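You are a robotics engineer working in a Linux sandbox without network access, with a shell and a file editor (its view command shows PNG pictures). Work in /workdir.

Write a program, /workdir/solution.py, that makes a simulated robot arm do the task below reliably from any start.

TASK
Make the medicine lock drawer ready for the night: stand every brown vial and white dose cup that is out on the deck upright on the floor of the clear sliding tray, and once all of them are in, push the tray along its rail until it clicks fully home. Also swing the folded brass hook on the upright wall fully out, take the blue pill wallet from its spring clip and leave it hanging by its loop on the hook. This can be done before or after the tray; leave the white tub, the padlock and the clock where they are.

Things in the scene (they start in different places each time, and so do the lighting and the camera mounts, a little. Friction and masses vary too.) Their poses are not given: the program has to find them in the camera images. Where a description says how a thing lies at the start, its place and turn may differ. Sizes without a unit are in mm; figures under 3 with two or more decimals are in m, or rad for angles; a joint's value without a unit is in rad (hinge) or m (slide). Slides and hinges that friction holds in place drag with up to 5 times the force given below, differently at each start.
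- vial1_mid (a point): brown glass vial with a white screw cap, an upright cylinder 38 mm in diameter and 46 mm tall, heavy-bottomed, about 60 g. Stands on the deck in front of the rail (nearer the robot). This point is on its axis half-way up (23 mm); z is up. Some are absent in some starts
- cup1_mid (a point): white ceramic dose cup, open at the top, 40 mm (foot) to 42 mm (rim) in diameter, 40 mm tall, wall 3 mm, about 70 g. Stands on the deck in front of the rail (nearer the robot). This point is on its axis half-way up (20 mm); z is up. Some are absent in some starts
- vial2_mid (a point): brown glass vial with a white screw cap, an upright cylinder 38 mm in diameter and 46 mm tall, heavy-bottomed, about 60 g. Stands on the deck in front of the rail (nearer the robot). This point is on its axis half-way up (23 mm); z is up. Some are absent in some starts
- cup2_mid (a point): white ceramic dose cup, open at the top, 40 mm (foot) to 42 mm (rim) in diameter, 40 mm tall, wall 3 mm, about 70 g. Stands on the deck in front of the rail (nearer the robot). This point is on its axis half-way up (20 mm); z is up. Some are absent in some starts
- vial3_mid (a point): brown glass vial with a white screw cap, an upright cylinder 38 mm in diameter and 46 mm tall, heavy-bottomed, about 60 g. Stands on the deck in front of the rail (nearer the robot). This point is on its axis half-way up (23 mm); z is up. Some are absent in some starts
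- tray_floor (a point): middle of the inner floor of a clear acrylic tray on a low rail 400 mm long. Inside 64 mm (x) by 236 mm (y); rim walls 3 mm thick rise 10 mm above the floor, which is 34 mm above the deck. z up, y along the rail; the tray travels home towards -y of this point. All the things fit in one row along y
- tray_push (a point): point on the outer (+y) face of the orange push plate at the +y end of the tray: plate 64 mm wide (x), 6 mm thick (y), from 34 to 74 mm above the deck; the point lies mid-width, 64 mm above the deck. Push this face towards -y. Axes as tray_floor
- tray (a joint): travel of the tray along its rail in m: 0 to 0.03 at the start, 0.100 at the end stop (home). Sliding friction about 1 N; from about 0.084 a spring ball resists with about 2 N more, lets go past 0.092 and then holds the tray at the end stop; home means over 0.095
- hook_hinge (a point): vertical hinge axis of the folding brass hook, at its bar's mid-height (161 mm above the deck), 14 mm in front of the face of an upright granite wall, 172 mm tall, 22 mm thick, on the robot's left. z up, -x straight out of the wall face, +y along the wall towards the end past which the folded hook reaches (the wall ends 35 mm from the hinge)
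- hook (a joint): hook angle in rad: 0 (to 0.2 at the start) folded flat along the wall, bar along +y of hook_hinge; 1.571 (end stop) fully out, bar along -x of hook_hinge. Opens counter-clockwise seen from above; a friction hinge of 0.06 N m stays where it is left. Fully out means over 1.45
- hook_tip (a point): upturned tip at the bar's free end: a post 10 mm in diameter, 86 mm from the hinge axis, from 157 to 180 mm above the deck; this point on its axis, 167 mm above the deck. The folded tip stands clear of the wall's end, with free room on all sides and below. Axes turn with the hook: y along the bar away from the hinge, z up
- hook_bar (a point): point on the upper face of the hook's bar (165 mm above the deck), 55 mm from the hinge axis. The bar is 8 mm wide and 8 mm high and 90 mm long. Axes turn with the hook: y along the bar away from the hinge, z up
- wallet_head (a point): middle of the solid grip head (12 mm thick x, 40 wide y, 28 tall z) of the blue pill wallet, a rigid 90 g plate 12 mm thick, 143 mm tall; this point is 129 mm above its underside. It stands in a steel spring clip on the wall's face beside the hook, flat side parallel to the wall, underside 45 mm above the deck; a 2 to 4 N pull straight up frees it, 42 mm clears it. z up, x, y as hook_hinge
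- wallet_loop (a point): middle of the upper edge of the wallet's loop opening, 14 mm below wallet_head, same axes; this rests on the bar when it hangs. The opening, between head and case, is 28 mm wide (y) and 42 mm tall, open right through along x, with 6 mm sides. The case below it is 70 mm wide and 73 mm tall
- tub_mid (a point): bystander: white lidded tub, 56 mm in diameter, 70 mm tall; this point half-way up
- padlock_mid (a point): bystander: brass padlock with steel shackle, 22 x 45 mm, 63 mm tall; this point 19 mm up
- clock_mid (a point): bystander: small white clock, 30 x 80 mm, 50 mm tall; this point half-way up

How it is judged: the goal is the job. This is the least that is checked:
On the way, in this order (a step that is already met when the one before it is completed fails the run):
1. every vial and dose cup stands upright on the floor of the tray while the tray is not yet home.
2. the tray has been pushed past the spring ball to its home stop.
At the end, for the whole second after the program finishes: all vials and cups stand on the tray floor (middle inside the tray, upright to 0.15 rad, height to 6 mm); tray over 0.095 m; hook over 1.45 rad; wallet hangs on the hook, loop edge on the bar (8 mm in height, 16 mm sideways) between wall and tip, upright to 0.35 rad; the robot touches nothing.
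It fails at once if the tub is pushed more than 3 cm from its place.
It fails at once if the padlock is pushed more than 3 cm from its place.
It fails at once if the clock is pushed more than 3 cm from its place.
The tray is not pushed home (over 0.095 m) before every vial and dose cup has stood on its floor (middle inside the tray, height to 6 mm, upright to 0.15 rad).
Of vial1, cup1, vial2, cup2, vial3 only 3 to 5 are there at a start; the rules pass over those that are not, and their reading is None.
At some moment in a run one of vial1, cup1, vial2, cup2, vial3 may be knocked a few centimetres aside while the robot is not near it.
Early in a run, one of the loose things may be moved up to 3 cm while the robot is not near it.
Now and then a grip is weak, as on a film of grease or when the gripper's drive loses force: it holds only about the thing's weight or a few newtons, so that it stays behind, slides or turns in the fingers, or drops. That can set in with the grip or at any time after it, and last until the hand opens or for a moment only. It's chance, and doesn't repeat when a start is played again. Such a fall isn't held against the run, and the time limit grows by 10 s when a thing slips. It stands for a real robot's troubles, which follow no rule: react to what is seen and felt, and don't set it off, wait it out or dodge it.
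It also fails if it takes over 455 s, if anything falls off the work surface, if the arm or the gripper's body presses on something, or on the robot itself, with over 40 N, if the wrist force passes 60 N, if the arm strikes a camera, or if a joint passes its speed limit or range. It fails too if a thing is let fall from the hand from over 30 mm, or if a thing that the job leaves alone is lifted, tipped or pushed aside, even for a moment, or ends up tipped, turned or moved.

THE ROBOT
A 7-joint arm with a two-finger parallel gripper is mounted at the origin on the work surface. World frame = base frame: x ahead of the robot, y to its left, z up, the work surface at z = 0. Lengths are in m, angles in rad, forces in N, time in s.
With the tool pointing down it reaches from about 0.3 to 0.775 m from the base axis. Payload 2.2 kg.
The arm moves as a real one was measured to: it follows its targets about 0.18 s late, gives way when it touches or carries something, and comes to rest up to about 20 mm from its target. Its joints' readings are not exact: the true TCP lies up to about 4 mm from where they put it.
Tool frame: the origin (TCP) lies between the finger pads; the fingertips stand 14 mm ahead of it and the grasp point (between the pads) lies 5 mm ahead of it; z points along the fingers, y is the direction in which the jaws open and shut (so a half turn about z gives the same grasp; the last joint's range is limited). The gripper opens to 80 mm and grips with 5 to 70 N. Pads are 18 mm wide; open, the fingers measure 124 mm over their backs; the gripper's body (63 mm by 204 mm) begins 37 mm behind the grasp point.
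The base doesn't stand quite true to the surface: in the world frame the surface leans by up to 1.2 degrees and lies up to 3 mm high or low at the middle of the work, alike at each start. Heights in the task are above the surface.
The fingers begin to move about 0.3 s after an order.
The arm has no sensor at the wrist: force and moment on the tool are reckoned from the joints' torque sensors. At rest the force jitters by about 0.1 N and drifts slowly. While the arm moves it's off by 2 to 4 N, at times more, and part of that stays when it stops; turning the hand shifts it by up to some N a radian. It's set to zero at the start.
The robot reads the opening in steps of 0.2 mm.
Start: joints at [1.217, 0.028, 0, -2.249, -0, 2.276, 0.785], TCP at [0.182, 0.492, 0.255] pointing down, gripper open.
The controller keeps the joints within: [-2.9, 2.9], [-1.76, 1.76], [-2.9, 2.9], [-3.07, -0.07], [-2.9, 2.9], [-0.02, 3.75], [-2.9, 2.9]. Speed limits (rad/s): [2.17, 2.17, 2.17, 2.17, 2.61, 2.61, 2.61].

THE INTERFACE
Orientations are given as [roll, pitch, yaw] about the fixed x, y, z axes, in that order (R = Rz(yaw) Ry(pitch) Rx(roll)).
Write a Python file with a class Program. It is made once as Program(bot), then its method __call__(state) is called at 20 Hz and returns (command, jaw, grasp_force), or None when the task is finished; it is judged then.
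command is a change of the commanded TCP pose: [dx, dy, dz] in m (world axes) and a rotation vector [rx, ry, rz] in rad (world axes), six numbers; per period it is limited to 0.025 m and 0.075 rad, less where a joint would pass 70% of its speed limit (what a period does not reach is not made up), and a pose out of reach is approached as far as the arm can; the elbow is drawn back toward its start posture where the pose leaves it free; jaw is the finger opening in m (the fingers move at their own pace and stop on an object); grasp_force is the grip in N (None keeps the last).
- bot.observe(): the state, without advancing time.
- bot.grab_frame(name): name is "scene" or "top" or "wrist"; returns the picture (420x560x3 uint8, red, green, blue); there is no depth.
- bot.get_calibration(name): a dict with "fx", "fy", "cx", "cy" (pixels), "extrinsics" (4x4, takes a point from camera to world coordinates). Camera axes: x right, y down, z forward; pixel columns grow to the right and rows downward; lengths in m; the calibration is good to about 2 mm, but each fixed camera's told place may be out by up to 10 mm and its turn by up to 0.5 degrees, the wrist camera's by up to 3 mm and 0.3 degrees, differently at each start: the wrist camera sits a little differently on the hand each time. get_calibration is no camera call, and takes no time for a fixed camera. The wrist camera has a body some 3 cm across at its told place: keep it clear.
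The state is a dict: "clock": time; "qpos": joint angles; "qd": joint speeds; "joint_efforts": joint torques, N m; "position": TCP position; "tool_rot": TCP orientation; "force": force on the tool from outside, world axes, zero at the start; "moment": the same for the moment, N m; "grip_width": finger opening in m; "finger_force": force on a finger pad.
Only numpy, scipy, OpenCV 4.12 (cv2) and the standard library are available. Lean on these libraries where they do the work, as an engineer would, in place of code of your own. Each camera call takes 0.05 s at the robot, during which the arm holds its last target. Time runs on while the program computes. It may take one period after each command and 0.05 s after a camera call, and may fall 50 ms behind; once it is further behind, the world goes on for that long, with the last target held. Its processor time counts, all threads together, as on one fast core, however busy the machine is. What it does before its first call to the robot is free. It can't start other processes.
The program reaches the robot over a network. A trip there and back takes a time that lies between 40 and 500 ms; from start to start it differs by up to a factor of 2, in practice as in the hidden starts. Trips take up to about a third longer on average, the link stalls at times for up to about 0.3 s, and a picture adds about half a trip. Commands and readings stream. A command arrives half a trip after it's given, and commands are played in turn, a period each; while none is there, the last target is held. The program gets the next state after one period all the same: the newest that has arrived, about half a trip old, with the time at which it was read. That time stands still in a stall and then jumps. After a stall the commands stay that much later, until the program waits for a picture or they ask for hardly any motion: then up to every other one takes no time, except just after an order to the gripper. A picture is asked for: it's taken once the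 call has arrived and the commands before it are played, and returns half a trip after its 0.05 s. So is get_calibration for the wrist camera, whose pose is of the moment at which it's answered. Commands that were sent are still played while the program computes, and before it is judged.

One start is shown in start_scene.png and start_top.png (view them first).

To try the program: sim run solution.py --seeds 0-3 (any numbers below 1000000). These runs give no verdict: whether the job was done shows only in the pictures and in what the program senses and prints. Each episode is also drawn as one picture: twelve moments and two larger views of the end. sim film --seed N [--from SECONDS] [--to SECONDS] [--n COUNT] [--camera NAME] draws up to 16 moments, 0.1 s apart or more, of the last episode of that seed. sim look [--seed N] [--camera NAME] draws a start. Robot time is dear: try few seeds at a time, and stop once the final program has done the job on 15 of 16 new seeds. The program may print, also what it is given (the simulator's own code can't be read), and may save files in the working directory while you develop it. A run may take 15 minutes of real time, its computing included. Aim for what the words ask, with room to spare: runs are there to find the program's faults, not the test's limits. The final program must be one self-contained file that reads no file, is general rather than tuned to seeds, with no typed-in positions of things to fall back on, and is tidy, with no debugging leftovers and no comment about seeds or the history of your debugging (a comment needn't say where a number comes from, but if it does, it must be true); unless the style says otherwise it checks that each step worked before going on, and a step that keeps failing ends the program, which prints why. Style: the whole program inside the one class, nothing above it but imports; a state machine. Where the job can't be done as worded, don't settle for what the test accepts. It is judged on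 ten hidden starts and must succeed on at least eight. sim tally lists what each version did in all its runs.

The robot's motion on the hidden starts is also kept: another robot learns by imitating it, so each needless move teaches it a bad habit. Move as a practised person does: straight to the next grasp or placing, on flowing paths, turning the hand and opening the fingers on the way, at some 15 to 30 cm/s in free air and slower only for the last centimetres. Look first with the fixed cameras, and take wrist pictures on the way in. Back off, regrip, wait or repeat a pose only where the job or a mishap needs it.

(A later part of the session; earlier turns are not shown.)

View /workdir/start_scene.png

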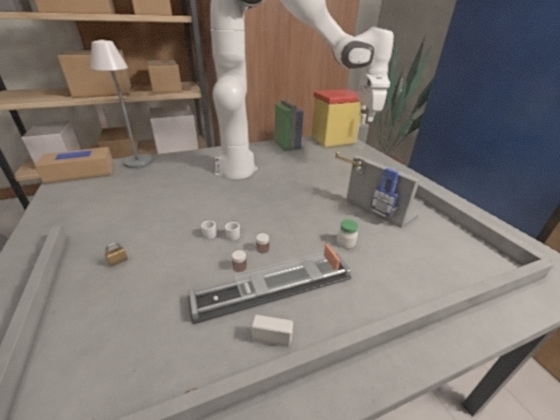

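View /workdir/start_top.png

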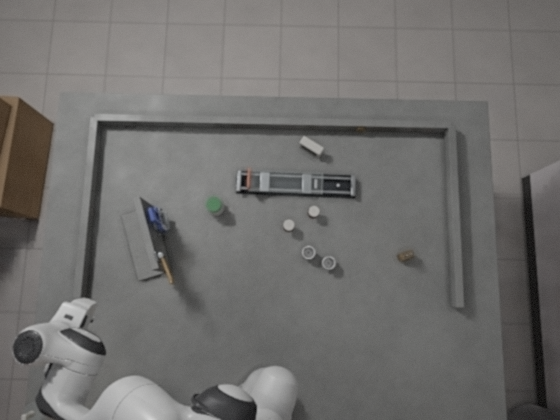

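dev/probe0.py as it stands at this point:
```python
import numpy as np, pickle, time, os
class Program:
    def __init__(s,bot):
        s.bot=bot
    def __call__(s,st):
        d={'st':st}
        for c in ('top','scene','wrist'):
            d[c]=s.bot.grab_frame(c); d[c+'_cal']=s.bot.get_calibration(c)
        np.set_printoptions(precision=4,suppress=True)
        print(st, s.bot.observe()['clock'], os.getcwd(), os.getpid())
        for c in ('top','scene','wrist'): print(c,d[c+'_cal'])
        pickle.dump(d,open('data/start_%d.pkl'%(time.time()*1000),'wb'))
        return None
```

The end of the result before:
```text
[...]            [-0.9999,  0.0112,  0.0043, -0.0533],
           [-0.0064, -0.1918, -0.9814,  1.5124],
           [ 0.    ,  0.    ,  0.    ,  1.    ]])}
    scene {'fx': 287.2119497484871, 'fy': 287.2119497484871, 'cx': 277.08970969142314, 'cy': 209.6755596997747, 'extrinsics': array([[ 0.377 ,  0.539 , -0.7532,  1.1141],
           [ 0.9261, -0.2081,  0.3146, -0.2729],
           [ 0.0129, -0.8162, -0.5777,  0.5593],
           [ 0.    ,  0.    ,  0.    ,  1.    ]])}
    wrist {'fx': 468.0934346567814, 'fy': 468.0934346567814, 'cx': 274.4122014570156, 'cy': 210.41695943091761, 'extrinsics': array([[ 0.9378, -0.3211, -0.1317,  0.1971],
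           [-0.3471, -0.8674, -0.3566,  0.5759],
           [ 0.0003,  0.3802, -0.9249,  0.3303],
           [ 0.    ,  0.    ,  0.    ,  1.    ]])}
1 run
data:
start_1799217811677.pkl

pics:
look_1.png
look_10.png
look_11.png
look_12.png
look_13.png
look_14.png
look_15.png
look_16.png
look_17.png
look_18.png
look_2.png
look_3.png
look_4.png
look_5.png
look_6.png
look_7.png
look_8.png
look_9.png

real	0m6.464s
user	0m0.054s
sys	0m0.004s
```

```bash
cd /workdir; mv data/start_*.pkl data/s00.pkl; cat > dev/probe0.py <<'E'
import numpy as np, pickle, time, os
class Program:
    def __init__(s,bot):
        s.bot=bot
    def __call__(s,st):
        d={'st':st}; ts=[]
        for c in ('top','scene','wrist'):
            d[c]=s.bot.grab_frame(c); ts.append(s.bot.observe()['clock']); d[c+'_cal']=s.bot.get_calibration(c)
        ts.append(s.bot.observe()['clock'])
        n='data/start_%d.pkl'%(time.time()*1000)
        print(n,np.round(ts,2),st['position'])
        pickle.dump(d,open(n,'wb'))
        return None
E
sim run dev/probe0.py --seeds 1-11 | tee /tmp/o.txt | grep -v peaks; python3 - <<'E'
import re,os
t=open('/tmp/o.txt').read()
for s,n in re.findall(r'seed (\d+):.*?(data/start_\d+.pkl)',t,re.S): os.rename(n,'data/s%02d.pkl'%int(s))
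E
ls data
```

```text
seed 1: ran (4.39 s)
  printed:
    data/start_1799217868672.pkl [0.54 1.45 2.28 2.81] [0.1817036  0.4919753  0.25206899]
seed 2: ran (3.54 s)
  printed:
    data/start_1799217867545.pkl [0.42 0.99 1.64 2.06] [0.18170182 0.49197737 0.25207012]
seed 3: ran (4.23 s)
  printed:
    data/start_1799217868432.pkl [0.54 1.34 2.09 2.68] [0.18170345 0.49197594 0.25206994]
seed 4: ran (4.37 s)
  printed:
    data/start_1799217869026.pkl [0.58 1.41 2.27 2.81] [0.18170325 0.4919768  0.25207055]
seed 5: ran (3.68 s)
  printed:
    data/start_1799217873538.pkl [0.42 1.11 1.73 2.16] [0.18170229 0.49197418 0.25206913]
seed 6: ran (4.11 s)
  printed:
    data/start_1799217876016.pkl [0.51 1.4  2.1  2.58] [0.18170556 0.49197558 0.25207111]
seed 7: ran (3.78 s)
  printed:
    data/start_1799217875604.pkl [0.44 1.09 1.88 2.28] [0.18170397 0.49197309 0.25206731]
seed 8: ran (3.93 s)
  printed:
    data/start_1799217877434.pkl [0.46 1.17 1.87 2.44] [0.18170621 0.49197658 0.25207163]
seed 9: ran (3.28 s)
  printed:
    data/start_1799217879911.pkl [0.38 0.92 1.48 1.82] [0.18170131 0.49197942 0.25207387]
seed 10: ran (4.33 s)
  printed:
    data/start_1799217883181.pkl [0.58 1.35 2.2  2.78] [0.1817036  0.49197593 0.25206896]
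seed 11: ran (3.57 s)
  printed:
    data/start_1799217883332.pkl [0.4  1.05 1.68 2.05] [0.1817032  0.49197413 0.25206771]
11 run
s00.pkl
s01.pkl
s02.pkl
s03.pkl
s04.pkl
s05.pkl
s06.pkl
s07.pkl
s08.pkl
s09.pkl
s10.pkl
s11.pkl
```

```bash
cd /workdir; cat > dev/u.py <<'E'
import numpy as np, cv2, pickle
from scipy.spatial.transform import Rotation as Rot
np.set_printoptions(precision=4,suppress=True,linewidth=160)
def load(s): return pickle.load(open('/workdir/data/s%02d.pkl'%s,'rb'))
def proj(cal,P):
    T=np.array(cal['extrinsics']); q=(np.asarray(P,float)-T[:3,3])@T[:3,:3]
    return np.stack([cal['fx']*q[...,0]/q[...,2]+cal['cx'],cal['fy']*q[...,1]/q[...,2]+cal['cy']],-1)
def back(cal,uv,z):
    T=np.array(cal['extrinsics']); uv=np.asarray(uv,float)
    d=np.stack([(uv[...,0]-cal['cx'])/cal['fx'],(uv[...,1]-cal['cy'])/cal['fy'],np.ones(uv.shape[:-1])],-1)@T[:3,:3].T
    return T[:3,3]+d*((z-T[2,3])/d[...,2])[...,None]
def rect(img,cal,z,x0,x1,y0,y1,res):
    X,Y=np.meshgrid(np.arange(x1,x0,-res),np.arange(y1,y0,-res),indexing='ij')
    uv=proj(cal,np.stack([X,Y,np.full_like(X,z)],-1)).astype(np.float32)
    return cv2.remap(img,uv[...,0],uv[...,1],cv2.INTER_CUBIC)
def save(n,im): cv2.imwrite(n,np.ascontiguousarray(im[...,::-1]) if im.ndim==3 else im)
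def grid(ims,n):
    while len(ims)%n: ims=ims+[ims[0]*0]
    return np.vstack([np.hstack(ims[i:i+n]) for i in range(0,len(ims),n)])
E
cat > /tmp/t.py <<'E'
import sys; sys.path.insert(0,'/workdir/dev')
from u import *
ims=[]
for s in range(12):
    d=load(s); im=rect(d['top'],d['top_cal'],0.04,0.2,0.85,-0.45,0.65,0.002)
    for x in np.arange(0.2,0.85,0.1): im[int((0.85-x)/0.002)-1,::8]=(255,255,0)
    for y in np.arange(-0.4,0.65,0.1): im[::8,int((0.65-y)/0.002)]=(255,255,0) if abs(y)>0.01 else (255,0,0)
    ims.append(im)
    st=d['st']; T=np.eye(4); T[:3,:3]=Rot.from_euler('xyz',st['tool_rot']).as_matrix(); T[:3,3]=st['position']
    H=np.linalg.inv(T)@d['wrist_cal']['extrinsics']
    print(s,H[:3,3],Rot.from_matrix(H[:3,:3]).as_euler('xyz',degrees=True),round(d['wrist_cal']['fx']),d['top_cal']['extrinsics'][:3,3],d['scene_cal']['extrinsics'][:3,3])
save('/tmp/a.png',grid(ims,3))
E
python3 /tmp/t.py
```

View /tmp/a.png

```text
0 [ 0.0837 -0.0147 -0.0787] [-22.053    0.0154  90.0366] 468 [ 0.2834 -0.0533  1.5124] [ 1.1141 -0.2729  0.5593]
1 [ 0.0837 -0.0147 -0.0787] [-22.0531   0.0154  90.0368] 468 [ 0.2609 -0.0413  1.5303] [ 1.1187 -0.2929  0.517 ]
2 [ 0.0837 -0.0147 -0.0787] [-22.0533   0.0153  90.0371] 468 [ 0.2758 -0.0264  1.5402] [ 1.1321 -0.2634  0.5412]
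3 [ 0.0837 -0.0147 -0.0787] [-22.0531   0.0156  90.0366] 468 [ 0.2884 -0.0429  1.5402] [ 1.1327 -0.278   0.5426]
4 [ 0.0837 -0.0147 -0.0787] [-22.0532   0.0154  90.0371] 468 [ 0.2628 -0.055   1.5319] [ 1.1298 -0.2541  0.5459]
5 [ 0.0837 -0.0147 -0.0787] [-22.0528   0.0155  90.0371] 468 [ 0.2729 -0.0307  1.5209] [ 1.1224 -0.2825  0.5434]
6 [ 0.0837 -0.0147 -0.0787] [-22.0534   0.0153  90.0368] 468 [ 0.2983 -0.0558  1.526 ] [ 1.1167 -0.2753  0.5513]
7 [ 0.0837 -0.0147 -0.0787] [-22.0527   0.0154  90.0367] 468 [ 0.2567 -0.0528  1.5153] [ 1.1073 -0.2865  0.5176]
8 [ 0.0837 -0.0147 -0.0787] [-22.0535   0.0155  90.0363] 468 [ 0.2948 -0.0361  1.5296] [ 1.1497 -0.271   0.5173]
9 [ 0.0837 -0.0147 -0.0786] [-22.0537   0.0153  90.0373] 468 [ 0.2759 -0.0411  1.537 ] [ 1.1192 -0.2635  0.5302]
10 [ 0.0837 -0.0147 -0.0787] [-22.0529   0.0155  90.0369] 468 [ 0.3001 -0.0548  1.5414] [ 1.1172 -0.2643  0.5424]
11 [ 0.0837 -0.0147 -0.0787] [-22.053    0.0155  90.0367] 468 [ 0.2678 -0.0509  1.5425] [ 1.1081 -0.2553  0.5414]
```

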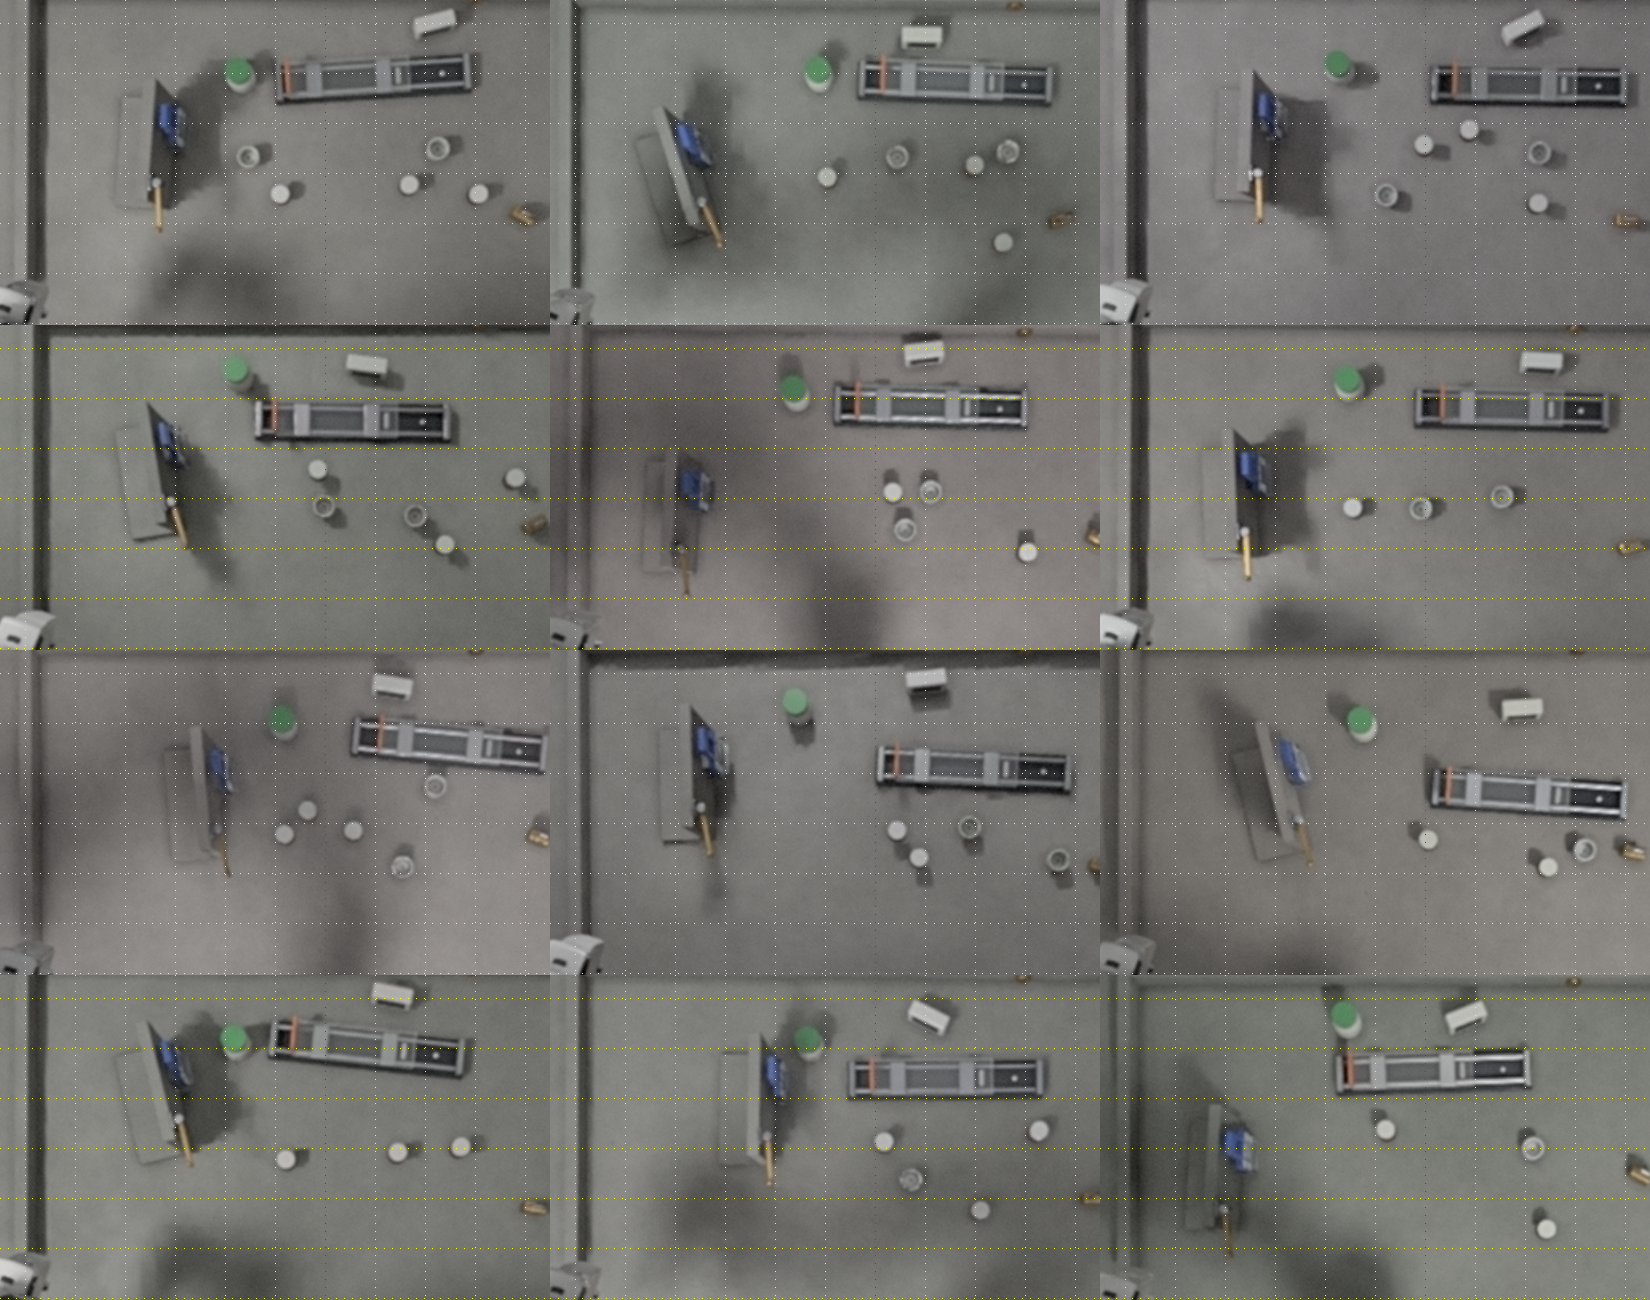

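```bash
cd /workdir; cat > dev/probe1.py <<'E'
import numpy as np, pickle, time
from scipy.spatial.transform import Rotation as Rot
class Program:
    def __init__(s,bot):
        s.bot=bot; s.g=s.run(); s.log=[]; s.pics=[]; s.jaw=0.08
        s.p=np.array([0.182,0.492,0.255]); s.yaw=1.217
    def move(s,p,yaw,T):
        p0=s.p.copy(); y0=s.yaw; n=int(T*20)
        for i in range(1,n+1):
            u=i/n; k=u*u*(3-2*u)
            q=p0+k*(np.array(p)-p0); y=y0+k*(yaw-y0)
            c=np.r_[q-s.p,0,0,y-s.yaw]; s.p=q; s.yaw=y
            yield c
    def wait(s,T):
        for i in range(int(T*20)): yield np.zeros(6)
    def pic(s):
        im=s.bot.grab_frame('wrist'); st=s.bot.observe(); cal=s.bot.get_calibration('wrist')
        s.pics.append((im,st,cal))
    def run(s):
        h=np.pi/2
        for p,y,T,j in [((0.43,0.30,0.28),h,1.6,0.08),((0.52,0.27,0.28),h,0.8,0.0),((0.585,0.28,0.24),h,0.8,0.06),((0.46,0.09,0.24),h,1.3,0.06),((0.46,0.09,0.12),h,0.8,0.06),((0.68,-0.04,0.17),h,1.4,0.04),((0.68,-0.04,0.11),h,0.8,0.04),((0.53,-0.22,0.11),h,1.4,0.08)]:
            s.jaw=j
            yield from s.move(p,y,T); yield from s.wait(1.2); s.pic()
        for d in [(0.002,0,0),(0.002,0,0),(0.004,0,0),(-0.004,0,0),(-0.004,0,0),(0,0.004,0),(0,-0.004,0),(0,-0.004,0),(0,0,0.004),(0,0,-0.004),(0,0,-0.004)]:
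            yield from s.move(s.p+d,h,0.1); yield from s.wait(0.7)
        yield from s.wait(0.6)
    def __call__(s,st):
        c=next(s.g,None)
        if c is None:
            pickle.dump((s.log,s.pics),open('data/probe1.pkl','wb')); return None
        s.log.append((st,s.p.copy(),s.yaw,s.jaw))
        return c,s.jaw,20
E
sim run dev/probe1.py --seeds 0; cat > /tmp/t.py <<'E'
import sys; sys.path.insert(0,'/workdir/dev')
from u import *
log,pics=pickle.load(open('data/probe1.pkl','rb'))
for i,(st,p,y,j) in enumerate(log):
    if i%4==0:
        R=Rot.from_euler('xyz',st['tool_rot'])*Rot.from_euler('xyz',[np.pi,0,y]).inv()
        print(i,'%.2f'%st['clock'],np.round(p*1e3).astype(int),np.round((st['position']-p)*1e3,1),np.round(R.as_rotvec()*1e3).astype(int),np.round(st['force'],1),'%.1f'%(st['grip_width']*1e3))
for im,st,cal in pics:
    T=np.eye(4); T[:3,:3]=Rot.from_euler('xyz',st['tool_rot']).as_matrix(); T[:3,3]=st['position']
    H=np.linalg.inv(T)@cal['extrinsics']; print(H[:3,3],Rot.from_matrix(H[:3,:3]).as_euler('xyz',degrees=True))
save('/tmp/a.png',grid([p[0] for p in pics],3))
E
python3 /tmp/t.py
```

View /tmp/a.png

```text
seed 0: ran (37.77 s)
  peaks (forces smoothed over 0.04 s; joint_speed as a share of its limit): {'wrist_N': 1.76, 'joint_speed': 0.4}
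seed 0 drawn, picture: /workdir/pics/film_13_0.png
1 run
0 0.00 [183 491 255] [-1.   0.5 -3. ] [-5  2 -1] [0. 0. 0.] 80.6
4 0.00 [198 479 257] [-16.6  12.6  -4.6] [ -5   2 -23] [0. 0. 0.] 80.6
8 0.21 [230 455 260] [-48.1  37.   -7.8] [ -5   2 -68] [-0. -0.  0.] 80.6
12 0.40 [272 423 264] [-89.7  69.2 -12. ] [  -5    1 -128] [-0.3 -0.   0.1] 80.6
16 0.61 [318 387 269] [-125.    99.6  -17.8] [  -8    2 -186] [-1.8  0.5 -0.9] 80.1
20 0.80 [362 352 273] [-139.   116.4  -23.4] [ -12    3 -214] [-2.3  2.9 -1.1] 79.9
24 1.02 [400 324 277] [-126.1  110.   -22.6] [  -6    3 -207] [-0.6  1.9 -0.8] 79.9
28 1.20 [424 305 279] [-109.1   96.8  -20.1] [   3    2 -188] [-1.7  2.1 -0.9] 79.9
32 1.42 [430 300 280] [-68.3  60.4 -17.3] [   9   -1 -129] [-3.2  2.8 -1.4] 79.9
36 1.62 [430 300 280] [-34.6  26.7 -13.7] [ 12  -3 -74] [-2.6  1.3 -1. ] 79.9
40 1.79 [430 300 280] [-14.3   6.9  -7.7] [ 15  -7 -40] [-2.4  1.8 -1.9] 79.9
44 2.01 [430 300 280] [-4.8 -1.3 -4.9] [ 15 -10 -24] [-2.5  2.2 -2. ] 79.9
48 2.23 [430 300 280] [-5.1 -0.  -5.9] [ 13  -9 -20] [-2.6  2.1 -2.3] 79.9
52 2.42 [430 300 280] [-5.3  0.5 -6.2] [ 12  -9 -19] [-2.7  1.8 -2.4] 79.9
56 2.62 [431 300 280] [-6.1  0.6 -6.1] [ 12  -9 -19] [-2.5  1.8 -2.4] 79.9
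60 3.83 [451 293 280] [-26.    7.2  -6. ] [ 11 -10 -19] [-2.5  1.8 -2.4] 79.9
64 4.03 [483 282 280] [-58.5  18.1  -6. ] [ 11 -10 -19] [-2.5  1.8 -2.4] 79.9
68 4.22 [512 273 280] [-85.   26.8  -5.7] [ 12 -11 -19] [-2.9  2.4 -2.4] 79.9
72 4.43 [520 270 280] [-77.9  22.8  -4.4] [ 10 -16 -16] [-4.9  2.4 -3. ] 69.2
76 4.63 [520 270 280] [-49.7  11.4  -3.7] [  2 -22 -14] [-6.   1.1 -0.6] 49.3
80 4.81 [520 270 280] [-23.2   1.9  -4.4] [ -2 -22 -14] [-5.2  0.7 -0.9] 31.8
84 5.03 [520 270 280] [-4.5 -3.2 -6.9] [ -8 -20 -16] [-5.1  0.5 -1.4] 9.3
88 5.22 [520 270 280] [-3.3 -1.6 -7.3] [ -9 -20 -14] [-5.6 -0.6 -0.6] 0.5
92 5.43 [520 270 280] [-3.6 -0.4 -6.9] [ -7 -19 -12] [-4.9 -0.6 -1.2] 0.5
96 5.63 [521 270 280] [-4.2 -0.7 -6.5] [ -6 -18 -13] [-5.  -0.6 -1.2] 0.5
100 6.83 [535 272 271] [-18.7  -2.4   2.2] [ -2 -16 -12] [-4.6 -0.4 -1.3] 0.5
104 7.03 [559 276 256] [-42.1  -6.   16.7] [ -2 -16 -12] [-4.5 -0.4 -1.4] 0.5
108 7.23 [579 279 244] [-61.9  -9.2  29.2] [ -2 -16 -13] [-4.8  0.  -1.3] 0.5
112 7.43 [585 280 240] [-58.2  -9.9  28.4] [ -5 -17 -15] [-4.8 -1.  -0.9] 9.8
116 7.59 [585 280 240] [-42.7  -9.1  18.5] [-11 -15 -15] [-3.3  1.1 -0.7] 25.2
120 7.82 [585 280 240] [-19.1  -6.    1.5] [-17 -12 -15] [-2.7  0.9 -0.9] 47.7
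124 8.03 [585 280 240] [-6.4 -3.2 -7.9] [-18 -12 -16] [-3.1  0.8 -0.4] 59.7
128 8.23 [585 280 240] [-4.2 -1.3 -7.5] [-15 -14 -15] [-3.3  0.3 -0.3] 59.9
132 8.43 [585 280 240] [-3.9 -0.5 -6.8] [-12 -15 -14] [-3.5  0.  -0.2] 59.9
136 8.61 [584 279 240] [-3.4  0.3 -6.9] [-11 -14 -14] [-3.4  0.  -0.2] 59.9
140 9.83 [573 262 240] [ 8.  18.4 -7. ] [ -6 -11 -14] [-3.5 -0.4  0. ] 59.9
144 10.05 [550 227 240] [30.4 52.6 -7. ] [ -6 -11 -14] [-3.5 -0.4 -0. ] 59.9
148 10.23 [522 185 240] [58.6 94.5 -7. ] [ -6 -11 -15] [-3.6 -0.1 -0.1] 59.9
152 10.44 [495 143 240] [ 84.3 125.2  -9.7] [-10  -1 -18] [-2.3  3.1 -0.3] 59.9
156 10.64 [472 108 240] [ 92.4 130.  -11.1] [-11  11 -19] [-1.5  1.5 -0.1] 59.9
160 10.83 [461  91 240] [ 80.5 107.8  -9.5] [ -8  16 -21] [-2.9  2.2  0.9] 59.9
164 11.05 [460  90 240] [49.5 60.5 -7.8] [ -3  21 -24] [-2.4  1.1 -1.4] 59.9
168 11.21 [460  90 240] [28.3 30.9 -7.2] [ -1  22 -24] [-3.8  0.7 -1.9] 59.9
172 11.43 [460  90 240] [ 8.3  7.7 -6.6] [  2  21 -24] [-4.1  0.7 -2. ] 59.9
176 11.65 [460  90 240] [ 2.2  4.2 -6.3] [  4  19 -24] [-3.3  1.6 -1.4] 59.9
180 11.84 [460  90 240] [ 2.   4.3 -6.6] [  4  19 -23] [-2.9  1.3 -1.5] 59.9
184 12.04 [460  90 240] [ 2.   4.5 -6.6] [  4  19 -23] [-2.7  1.3 -1.6] 59.9
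188 13.25 [460  90 229] [2.1 4.2 4.6] [  2  18 -22] [-2.8  1.6 -1.5] 59.9
192 13.46 [460  90 191] [ 2.1  4.2 42.3] [  2  18 -22] [-2.8  1.6 -1.5] 59.9
196 13.66 [460  90 148] [ 2.1  4.2 85.7] [  2  18 -22] [-2.8  1.6 -1.4] 59.9
200 13.82 [460  90 121] [  1.3   4.  109.6] [  3  13 -22] [-2.7  1.6 -0. ] 59.9
204 14.06 [460  90 120] [-2.2  2.6 81.8] [  2  -1 -20] [-4.7  2.6  1.4] 59.9
208 14.26 [460  90 120] [-3.6  1.5 36.7] [ -6  -1 -15] [-4.6  1.3  0.8] 59.9
212 14.45 [460  90 120] [-4.5  0.8  2. ] [-14   6 -12] [-3.4 -0.5 -0.5] 59.9
216 14.64 [460  90 120] [-5.7  0.4 -7.4] [-16  11 -12] [-3.8 -0.8  0.4] 59.9
220 14.85 [460  90 120] [-5.4  0.4 -7.2] [-15  10 -12] [-3.8 -0.6 -0.1] 59.9
224 15.06 [460  90 120] [-5.4  0.5 -7.2] [-15  10 -12] [-3.8 -0.6 -0.1] 59.9
228 16.26 [467  86 122] [-12.5   4.9  -8.9] [-13  10 -13] [-3.8 -0.7 -0.1] 59.9
232 16.40 [494  70 128] [-39.8  21.  -15.1] [-13  10 -13] [-3.8 -0.8 -0.1] 59.9
236 16.66 [535  46 137] [-80.6  45.1 -24.3] [-13  10 -13] [-3.9 -0.6 -0.2] 59.9
240 16.83 [582  18 148] [-124.1   71.   -33.2] [-12   5 -13] [-4.9  0.4 -2. ] 59.9
244 17.05 [626  -8 158] [-148.5   85.1  -33.4] [ -8 -15 -10] [-4.9  1.3  0. ] 42.4
248 17.24 [661 -29 166] [-149.6   84.1  -30. ] [ -9 -18 -10] [-5.7  0.5 -1.3] 40.0
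252 17.44 [679 -40 170] [-122.8   66.7  -23. ] [-11 -18 -12] [-5.4 -1.5 -1.3] 40.0
256 17.66 [680 -40 170] [-74.9  37.7 -12.9] [-14 -15 -13] [-6.5 -0.4 -3. ] 40.0
260 17.83 [680 -40 170] [-41.1  17.9  -6.8] [-16 -13 -14] [-5.3  2.7 -0.9] 40.0
264 18.06 [680 -40 170] [-13.2   2.3  -3.9] [-18 -11 -16] [-2.6  1.4  0.7] 40.0
268 18.25 [680 -40 170] [-6.1  0.4 -5.5] [-20 -10 -15] [-3.9  0.9 -0.3] 40.0
272 18.41 [680 -40 170] [-5.3  1.2 -5.8] [-19 -10 -14] [-3.7 -0.1 -0.3] 40.0
276 18.64 [680 -40 170] [-5.   2.  -5.4] [-18 -10 -13] [-3.5 -0.4 -0.1] 40.0
280 19.85 [680 -40 164] [-4.9  2.6 -0. ] [-11 -11 -14] [-3.2 -0.4 -0.3] 40.0
284 20.03 [680 -40 146] [-4.9  2.6 18.8] [-11 -11 -14] [-3.1 -0.4 -0.2] 40.0
288 20.25 [680 -40 124] [-4.9  2.6 40.5] [-10 -11 -14] [-3.1 -0.4 -0.3] 40.0
292 20.46 [680 -40 111] [-6.   2.8 49.5] [ -9  -4 -14] [-1.7 -0.3  0.7] 40.0
296 20.63 [680 -40 110] [-8.1  2.8 36.7] [ -8   9 -14] [-1.5  0.4 -0. ] 40.0
300 20.85 [680 -40 110] [-8.2  2.8 14.4] [ -8  11 -14] [-2.8  0.3  1.6] 40.0
304 21.06 [680 -40 110] [-8.9  2.9 -3.5] [ -8  13 -14] [-4.   0.6 -0. ] 40.0
308 21.22 [680 -40 110] [-8.7  3.  -6.4] [ -7  13 -14] [-3.9  0.7  1.1] 40.0
312 21.44 [680 -40 110] [-7.1  3.  -4.9] [ -6   9 -14] [-4.4  1.4  0.3] 40.0
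316 21.62 [680 -40 110] [-7.   3.1 -4.8] [ -5   9 -15] [-4.4  1.3 -0.1] 40.0
320 23.01 [675 -46 110] [-2.2  9.1 -4.9] [ -2   9 -15] [-4.3  1.5 -0. ] 40.0
324 23.21 [657 -68 110] [16.4 31.5 -4.9] [ -2   9 -15] [-4.3  1.5 -0.1] 40.0
328 23.41 [ 629 -102  110] [44.3 64.8 -4.9] [ -2   9 -15] [-4.3  1.7 -0.1] 40.0
332 23.59 [ 597 -140  110] [75.7 98.5 -5. ] [ -2   9 -19] [-2.7  2.3  0.1] 40.4
336 23.79 [ 567 -176  110] [ 98.1 114.1  -9.6] [ -2   9 -21] [-2.3  2.  -0.4] 57.4
340 23.99 [ 543 -205  110] [100.1 109.1 -12.6] [ -1   9 -21] [-2.5  2.1 -2.7] 77.0
344 24.06 [ 531 -219  110] [102.5 110.5 -12.5] [ -1   9 -20] [-1.7  1.2 -3.3] 79.2
348 24.40 [ 530 -220  110] [ 48.3  45.1 -10.3] [ -3  13 -19] [-2.9 -0.7  0.6] 79.9
352 24.61 [ 530 -220  110] [31.9 30.6 -8.9] [ -2  15 -20] [-3.   2.6 -0.1] 79.9
356 24.78 [ 530 -220  110] [22.2 22.9 -9.4] [ -3  15 -14] [-4.3  4.3 -0. ] 79.9
360 24.98 [ 530 -220  110] [ 7.   3.3 -9.8] [ -3  16 -15] [-3.9  0.9 -1. ] 79.9
364 25.18 [ 530 -220  110] [ 2.2 -1.7 -9. ] [ -3  16 -17] [-2.9  1.2 -1.9] 79.9
368 25.39 [ 530 -220  110] [ 2.3 -0.9 -8.8] [ -2  16 -16] [-3.   0.6 -1.8] 79.9
372 26.73 [ 532 -220  110] [ 1.   0.9 -8.9] [ -1  15 -13] [-3.7 -0.5 -0.8] 79.9
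376 26.92 [ 532 -220  110] [ 1.   0.9 -8.9] [ -1  15 -13] [-3.8 -0.5 -0.8] 79.9
380 27.14 [ 532 -220  110] [ 1.   0.9 -8.9] [ -1  15 -13] [-3.8 -0.6 -0.8] 79.9
384 27.38 [ 532 -220  110] [ 1.3  1.6 -8.9] [  0  15 -12] [-3.6 -0.6 -1. ] 79.9
388 27.56 [ 534 -220  110] [-0.6  1.8 -8.9] [  0  15 -12] [-3.6 -0.6 -0.8] 79.9
392 27.76 [ 534 -220  110] [-0.6  1.8 -8.9] [  1  15 -12] [-3.7 -0.5 -0.9] 79.9
396 27.96 [ 534 -220  110] [-0.6  1.8 -8.9] [  1  14 -13] [-3.9 -0.5 -0.8] 79.9
400 28.18 [ 534 -220  110] [-0.5  2.  -9. ] [  2  14 -13] [-4.  -0.6 -0.8] 79.9
404 28.34 [ 538 -220  110] [-4.3  2.6 -9. ] [  3  14 -12] [-3.9 -0.6 -0.7] 79.9
408 28.42 [ 538 -220  110] [-4.2  2.8 -9. ] [  3  14 -12] [-3.9 -0.6 -0.6] 79.9
412 28.77 [ 538 -220  110] [-4.2  2.8 -9. ] [  4  13 -12] [-3.6 -0.4 -0.8] 79.9
416 28.96 [ 538 -220  110] [-4.2  2.8 -9. ] [  5  13 -12] [-3.7 -0.6 -0.7] 79.9
420 29.14 [ 534 -220  110] [ 0.2  3.8 -9. ] [  5  12 -11] [-3.8 -1.  -0.6] 79.9
424 29.38 [ 534 -220  110] [ 0.5  4.5 -9. ] [  6  12 -10] [-3.8 -1.  -0.8] 79.9
428 29.57 [ 534 -220  110] [ 0.5  4.3 -9. ] [  6  12 -10] [-3.9 -0.9 -0.8] 79.9
432 29.76 [ 534 -220  110] [ 0.1  3.5 -9. ] [  6  12 -12] [-3.4 -0.1 -0.9] 79.9
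436 29.98 [ 530 -220  110] [ 3.8  2.8 -9. ] [  7  12 -13] [-3.4  0.6 -0.9] 79.9
440 30.14 [ 530 -220  110] [ 3.9  3.  -9. ] [  7  12 -13] [-3.3  0.5 -0.7] 79.9
444 30.37 [ 530 -220  110] [ 4.   3.1 -9. ] [  7  12 -13] [-3.2  0.6 -0.8] 79.9
448 30.57 [ 530 -220  110] [ 3.5  1.9 -9. ] [  7  12 -15] [-2.8  0.6 -0.6] 79.9
452 30.76 [ 530 -216  110] [ 3.3 -2.5 -9. ] [  8  12 -16] [-2.7  0.9 -0.4] 79.9
456 30.96 [ 530 -216  110] [ 3.4 -2.2 -9. ] [  8  11 -15] [-2.9  0.7 -0.1] 79.9
460 31.18 [ 530 -216  110] [ 3.4 -2.2 -9.1] [  8  11 -15] [-2.7  0.5 -0.2] 79.9
464 31.36 [ 530 -216  110] [ 3.4  0.2 -9.3] [  9  11 -11] [-2.5 -0.3 -0.4] 79.9
468 31.56 [ 530 -220  110] [ 3.3  5.3 -9.2] [ 10  11 -10] [-2.7 -0.5 -0.5] 79.9
472 31.75 [ 530 -220  110] [ 3.3  5.3 -9.1] [ 10  11 -10] [-2.7 -0.5 -0.5] 79.9
476 31.82 [ 530 -220  110] [ 3.3  5.3 -9.1] [ 10  11 -10] [-2.6 -0.5 -0.4] 79.9
480 32.12 [ 530 -220  110] [ 2.8  4.1 -9.1] [  9  11 -12] [-2.3  0.  -0.4] 79.9
484 32.38 [ 530 -224  110] [ 2.1  6.3 -9.1] [  9  11 -14] [-2.7  0.9 -0.1] 79.9
488 32.58 [ 530 -224  110] [ 2.1  6.3 -9.1] [  9  11 -14] [-2.6  0.9 -0.2] 79.9
492 32.77 [ 530 -224  110] [ 2.1  6.2 -9.1] [  9  11 -14] [-2.6  0.9 -0. ] 79.9
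496 32.97 [ 530 -224  110] [ 1.1  4.  -9.1] [  8  11 -17] [-3.7  1.   0.3] 79.9
500 33.17 [ 530 -224  114] [  0.7   3.  -13.1] [  8  11 -19] [-3.5  1.5  0.7] 79.9
504 33.36 [ 530 -224  114] [  0.7   3.  -13.1] [  8  11 -19] [-3.4  1.6  0.7] 79.9
508 33.58 [ 530 -224  114] [  0.7   3.  -13. ] [  8  11 -19] [-3.5  1.6  0.4] 79.9
512 33.76 [ 530 -224  114] [  1.6   2.6 -10.8] [  6   8 -18] [-4.   1.6 -0.4] 79.9
516 33.96 [ 530 -224  110] [ 2.2  2.4 -5.1] [  5   5 -18] [-4.2  0.7  0.1] 79.9
520 34.17 [ 530 -224  110] [ 2.2  2.4 -5.1] [  5   5 -18] [-4.2  0.7 -0.1] 79.9
524 34.37 [ 530 -224  110] [ 2.2  2.4 -5.1] [  5   5 -18] [-4.   0.6 -0. ] 79.9
528 34.54 [ 530 -224  110] [ 2.1  2.4 -5.2] [  5   5 -18] [-4.1  0.7  0.3] 79.9
532 34.77 [ 530 -224  106] [ 1.9  2.5 -1.3] [  5   6 -18] [-3.9  0.7  0.5] 79.9
536 34.95 [ 530 -224  106] [ 1.9  2.5 -1.3] [  5   6 -18] [-3.9  0.6  0.6] 79.9
540 35.16 [ 530 -224  106] [ 1.8  2.6 -1.4] [  5   6 -18] [-3.8  0.6  0.6] 79.9
544 35.37 [ 530 -224  106] [ 0.4  3.1 -2.5] [  7   9 -18] [-3.5  0.1  1.2] 79.9
548 35.52 [ 530 -224  106] [ 0.2  3.3 -2.8] [  7  10 -18] [-3.5 -0.3  1.1] 79.9
552 35.76 [ 530 -224  106] [ 0.2  3.3 -2.8] [  7  10 -18] [-3.5 -0.3  1.2] 79.9
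556 35.92 [ 530 -224  106] [ 0.1  3.3 -2.8] [  7  10 -18] [-3.6 -0.3  1.1] 79.9
[ 0.0837 -0.0148 -0.0787] [-22.0542   0.0165  90.0253]
[ 0.0837 -0.0147 -0.0787] [-22.0459   0.0123  90.0263]
[ 0.0837 -0.0147 -0.0787] [-22.0432   0.0115  90.0311]
[ 0.0837 -0.0147 -0.0787] [-22.0562   0.0162  90.0297]
[ 0.0837 -0.0147 -0.0787] [-22.0498   0.0152  90.0333]
[ 0.0837 -0.0147 -0.0787] [-22.0375   0.0171  90.0353]
[ 0.0837 -0.0147 -0.0787] [-22.0519   0.0152  90.0348]
[ 0.0837 -0.0147 -0.0787] [-22.0524   0.016   90.0344]
```

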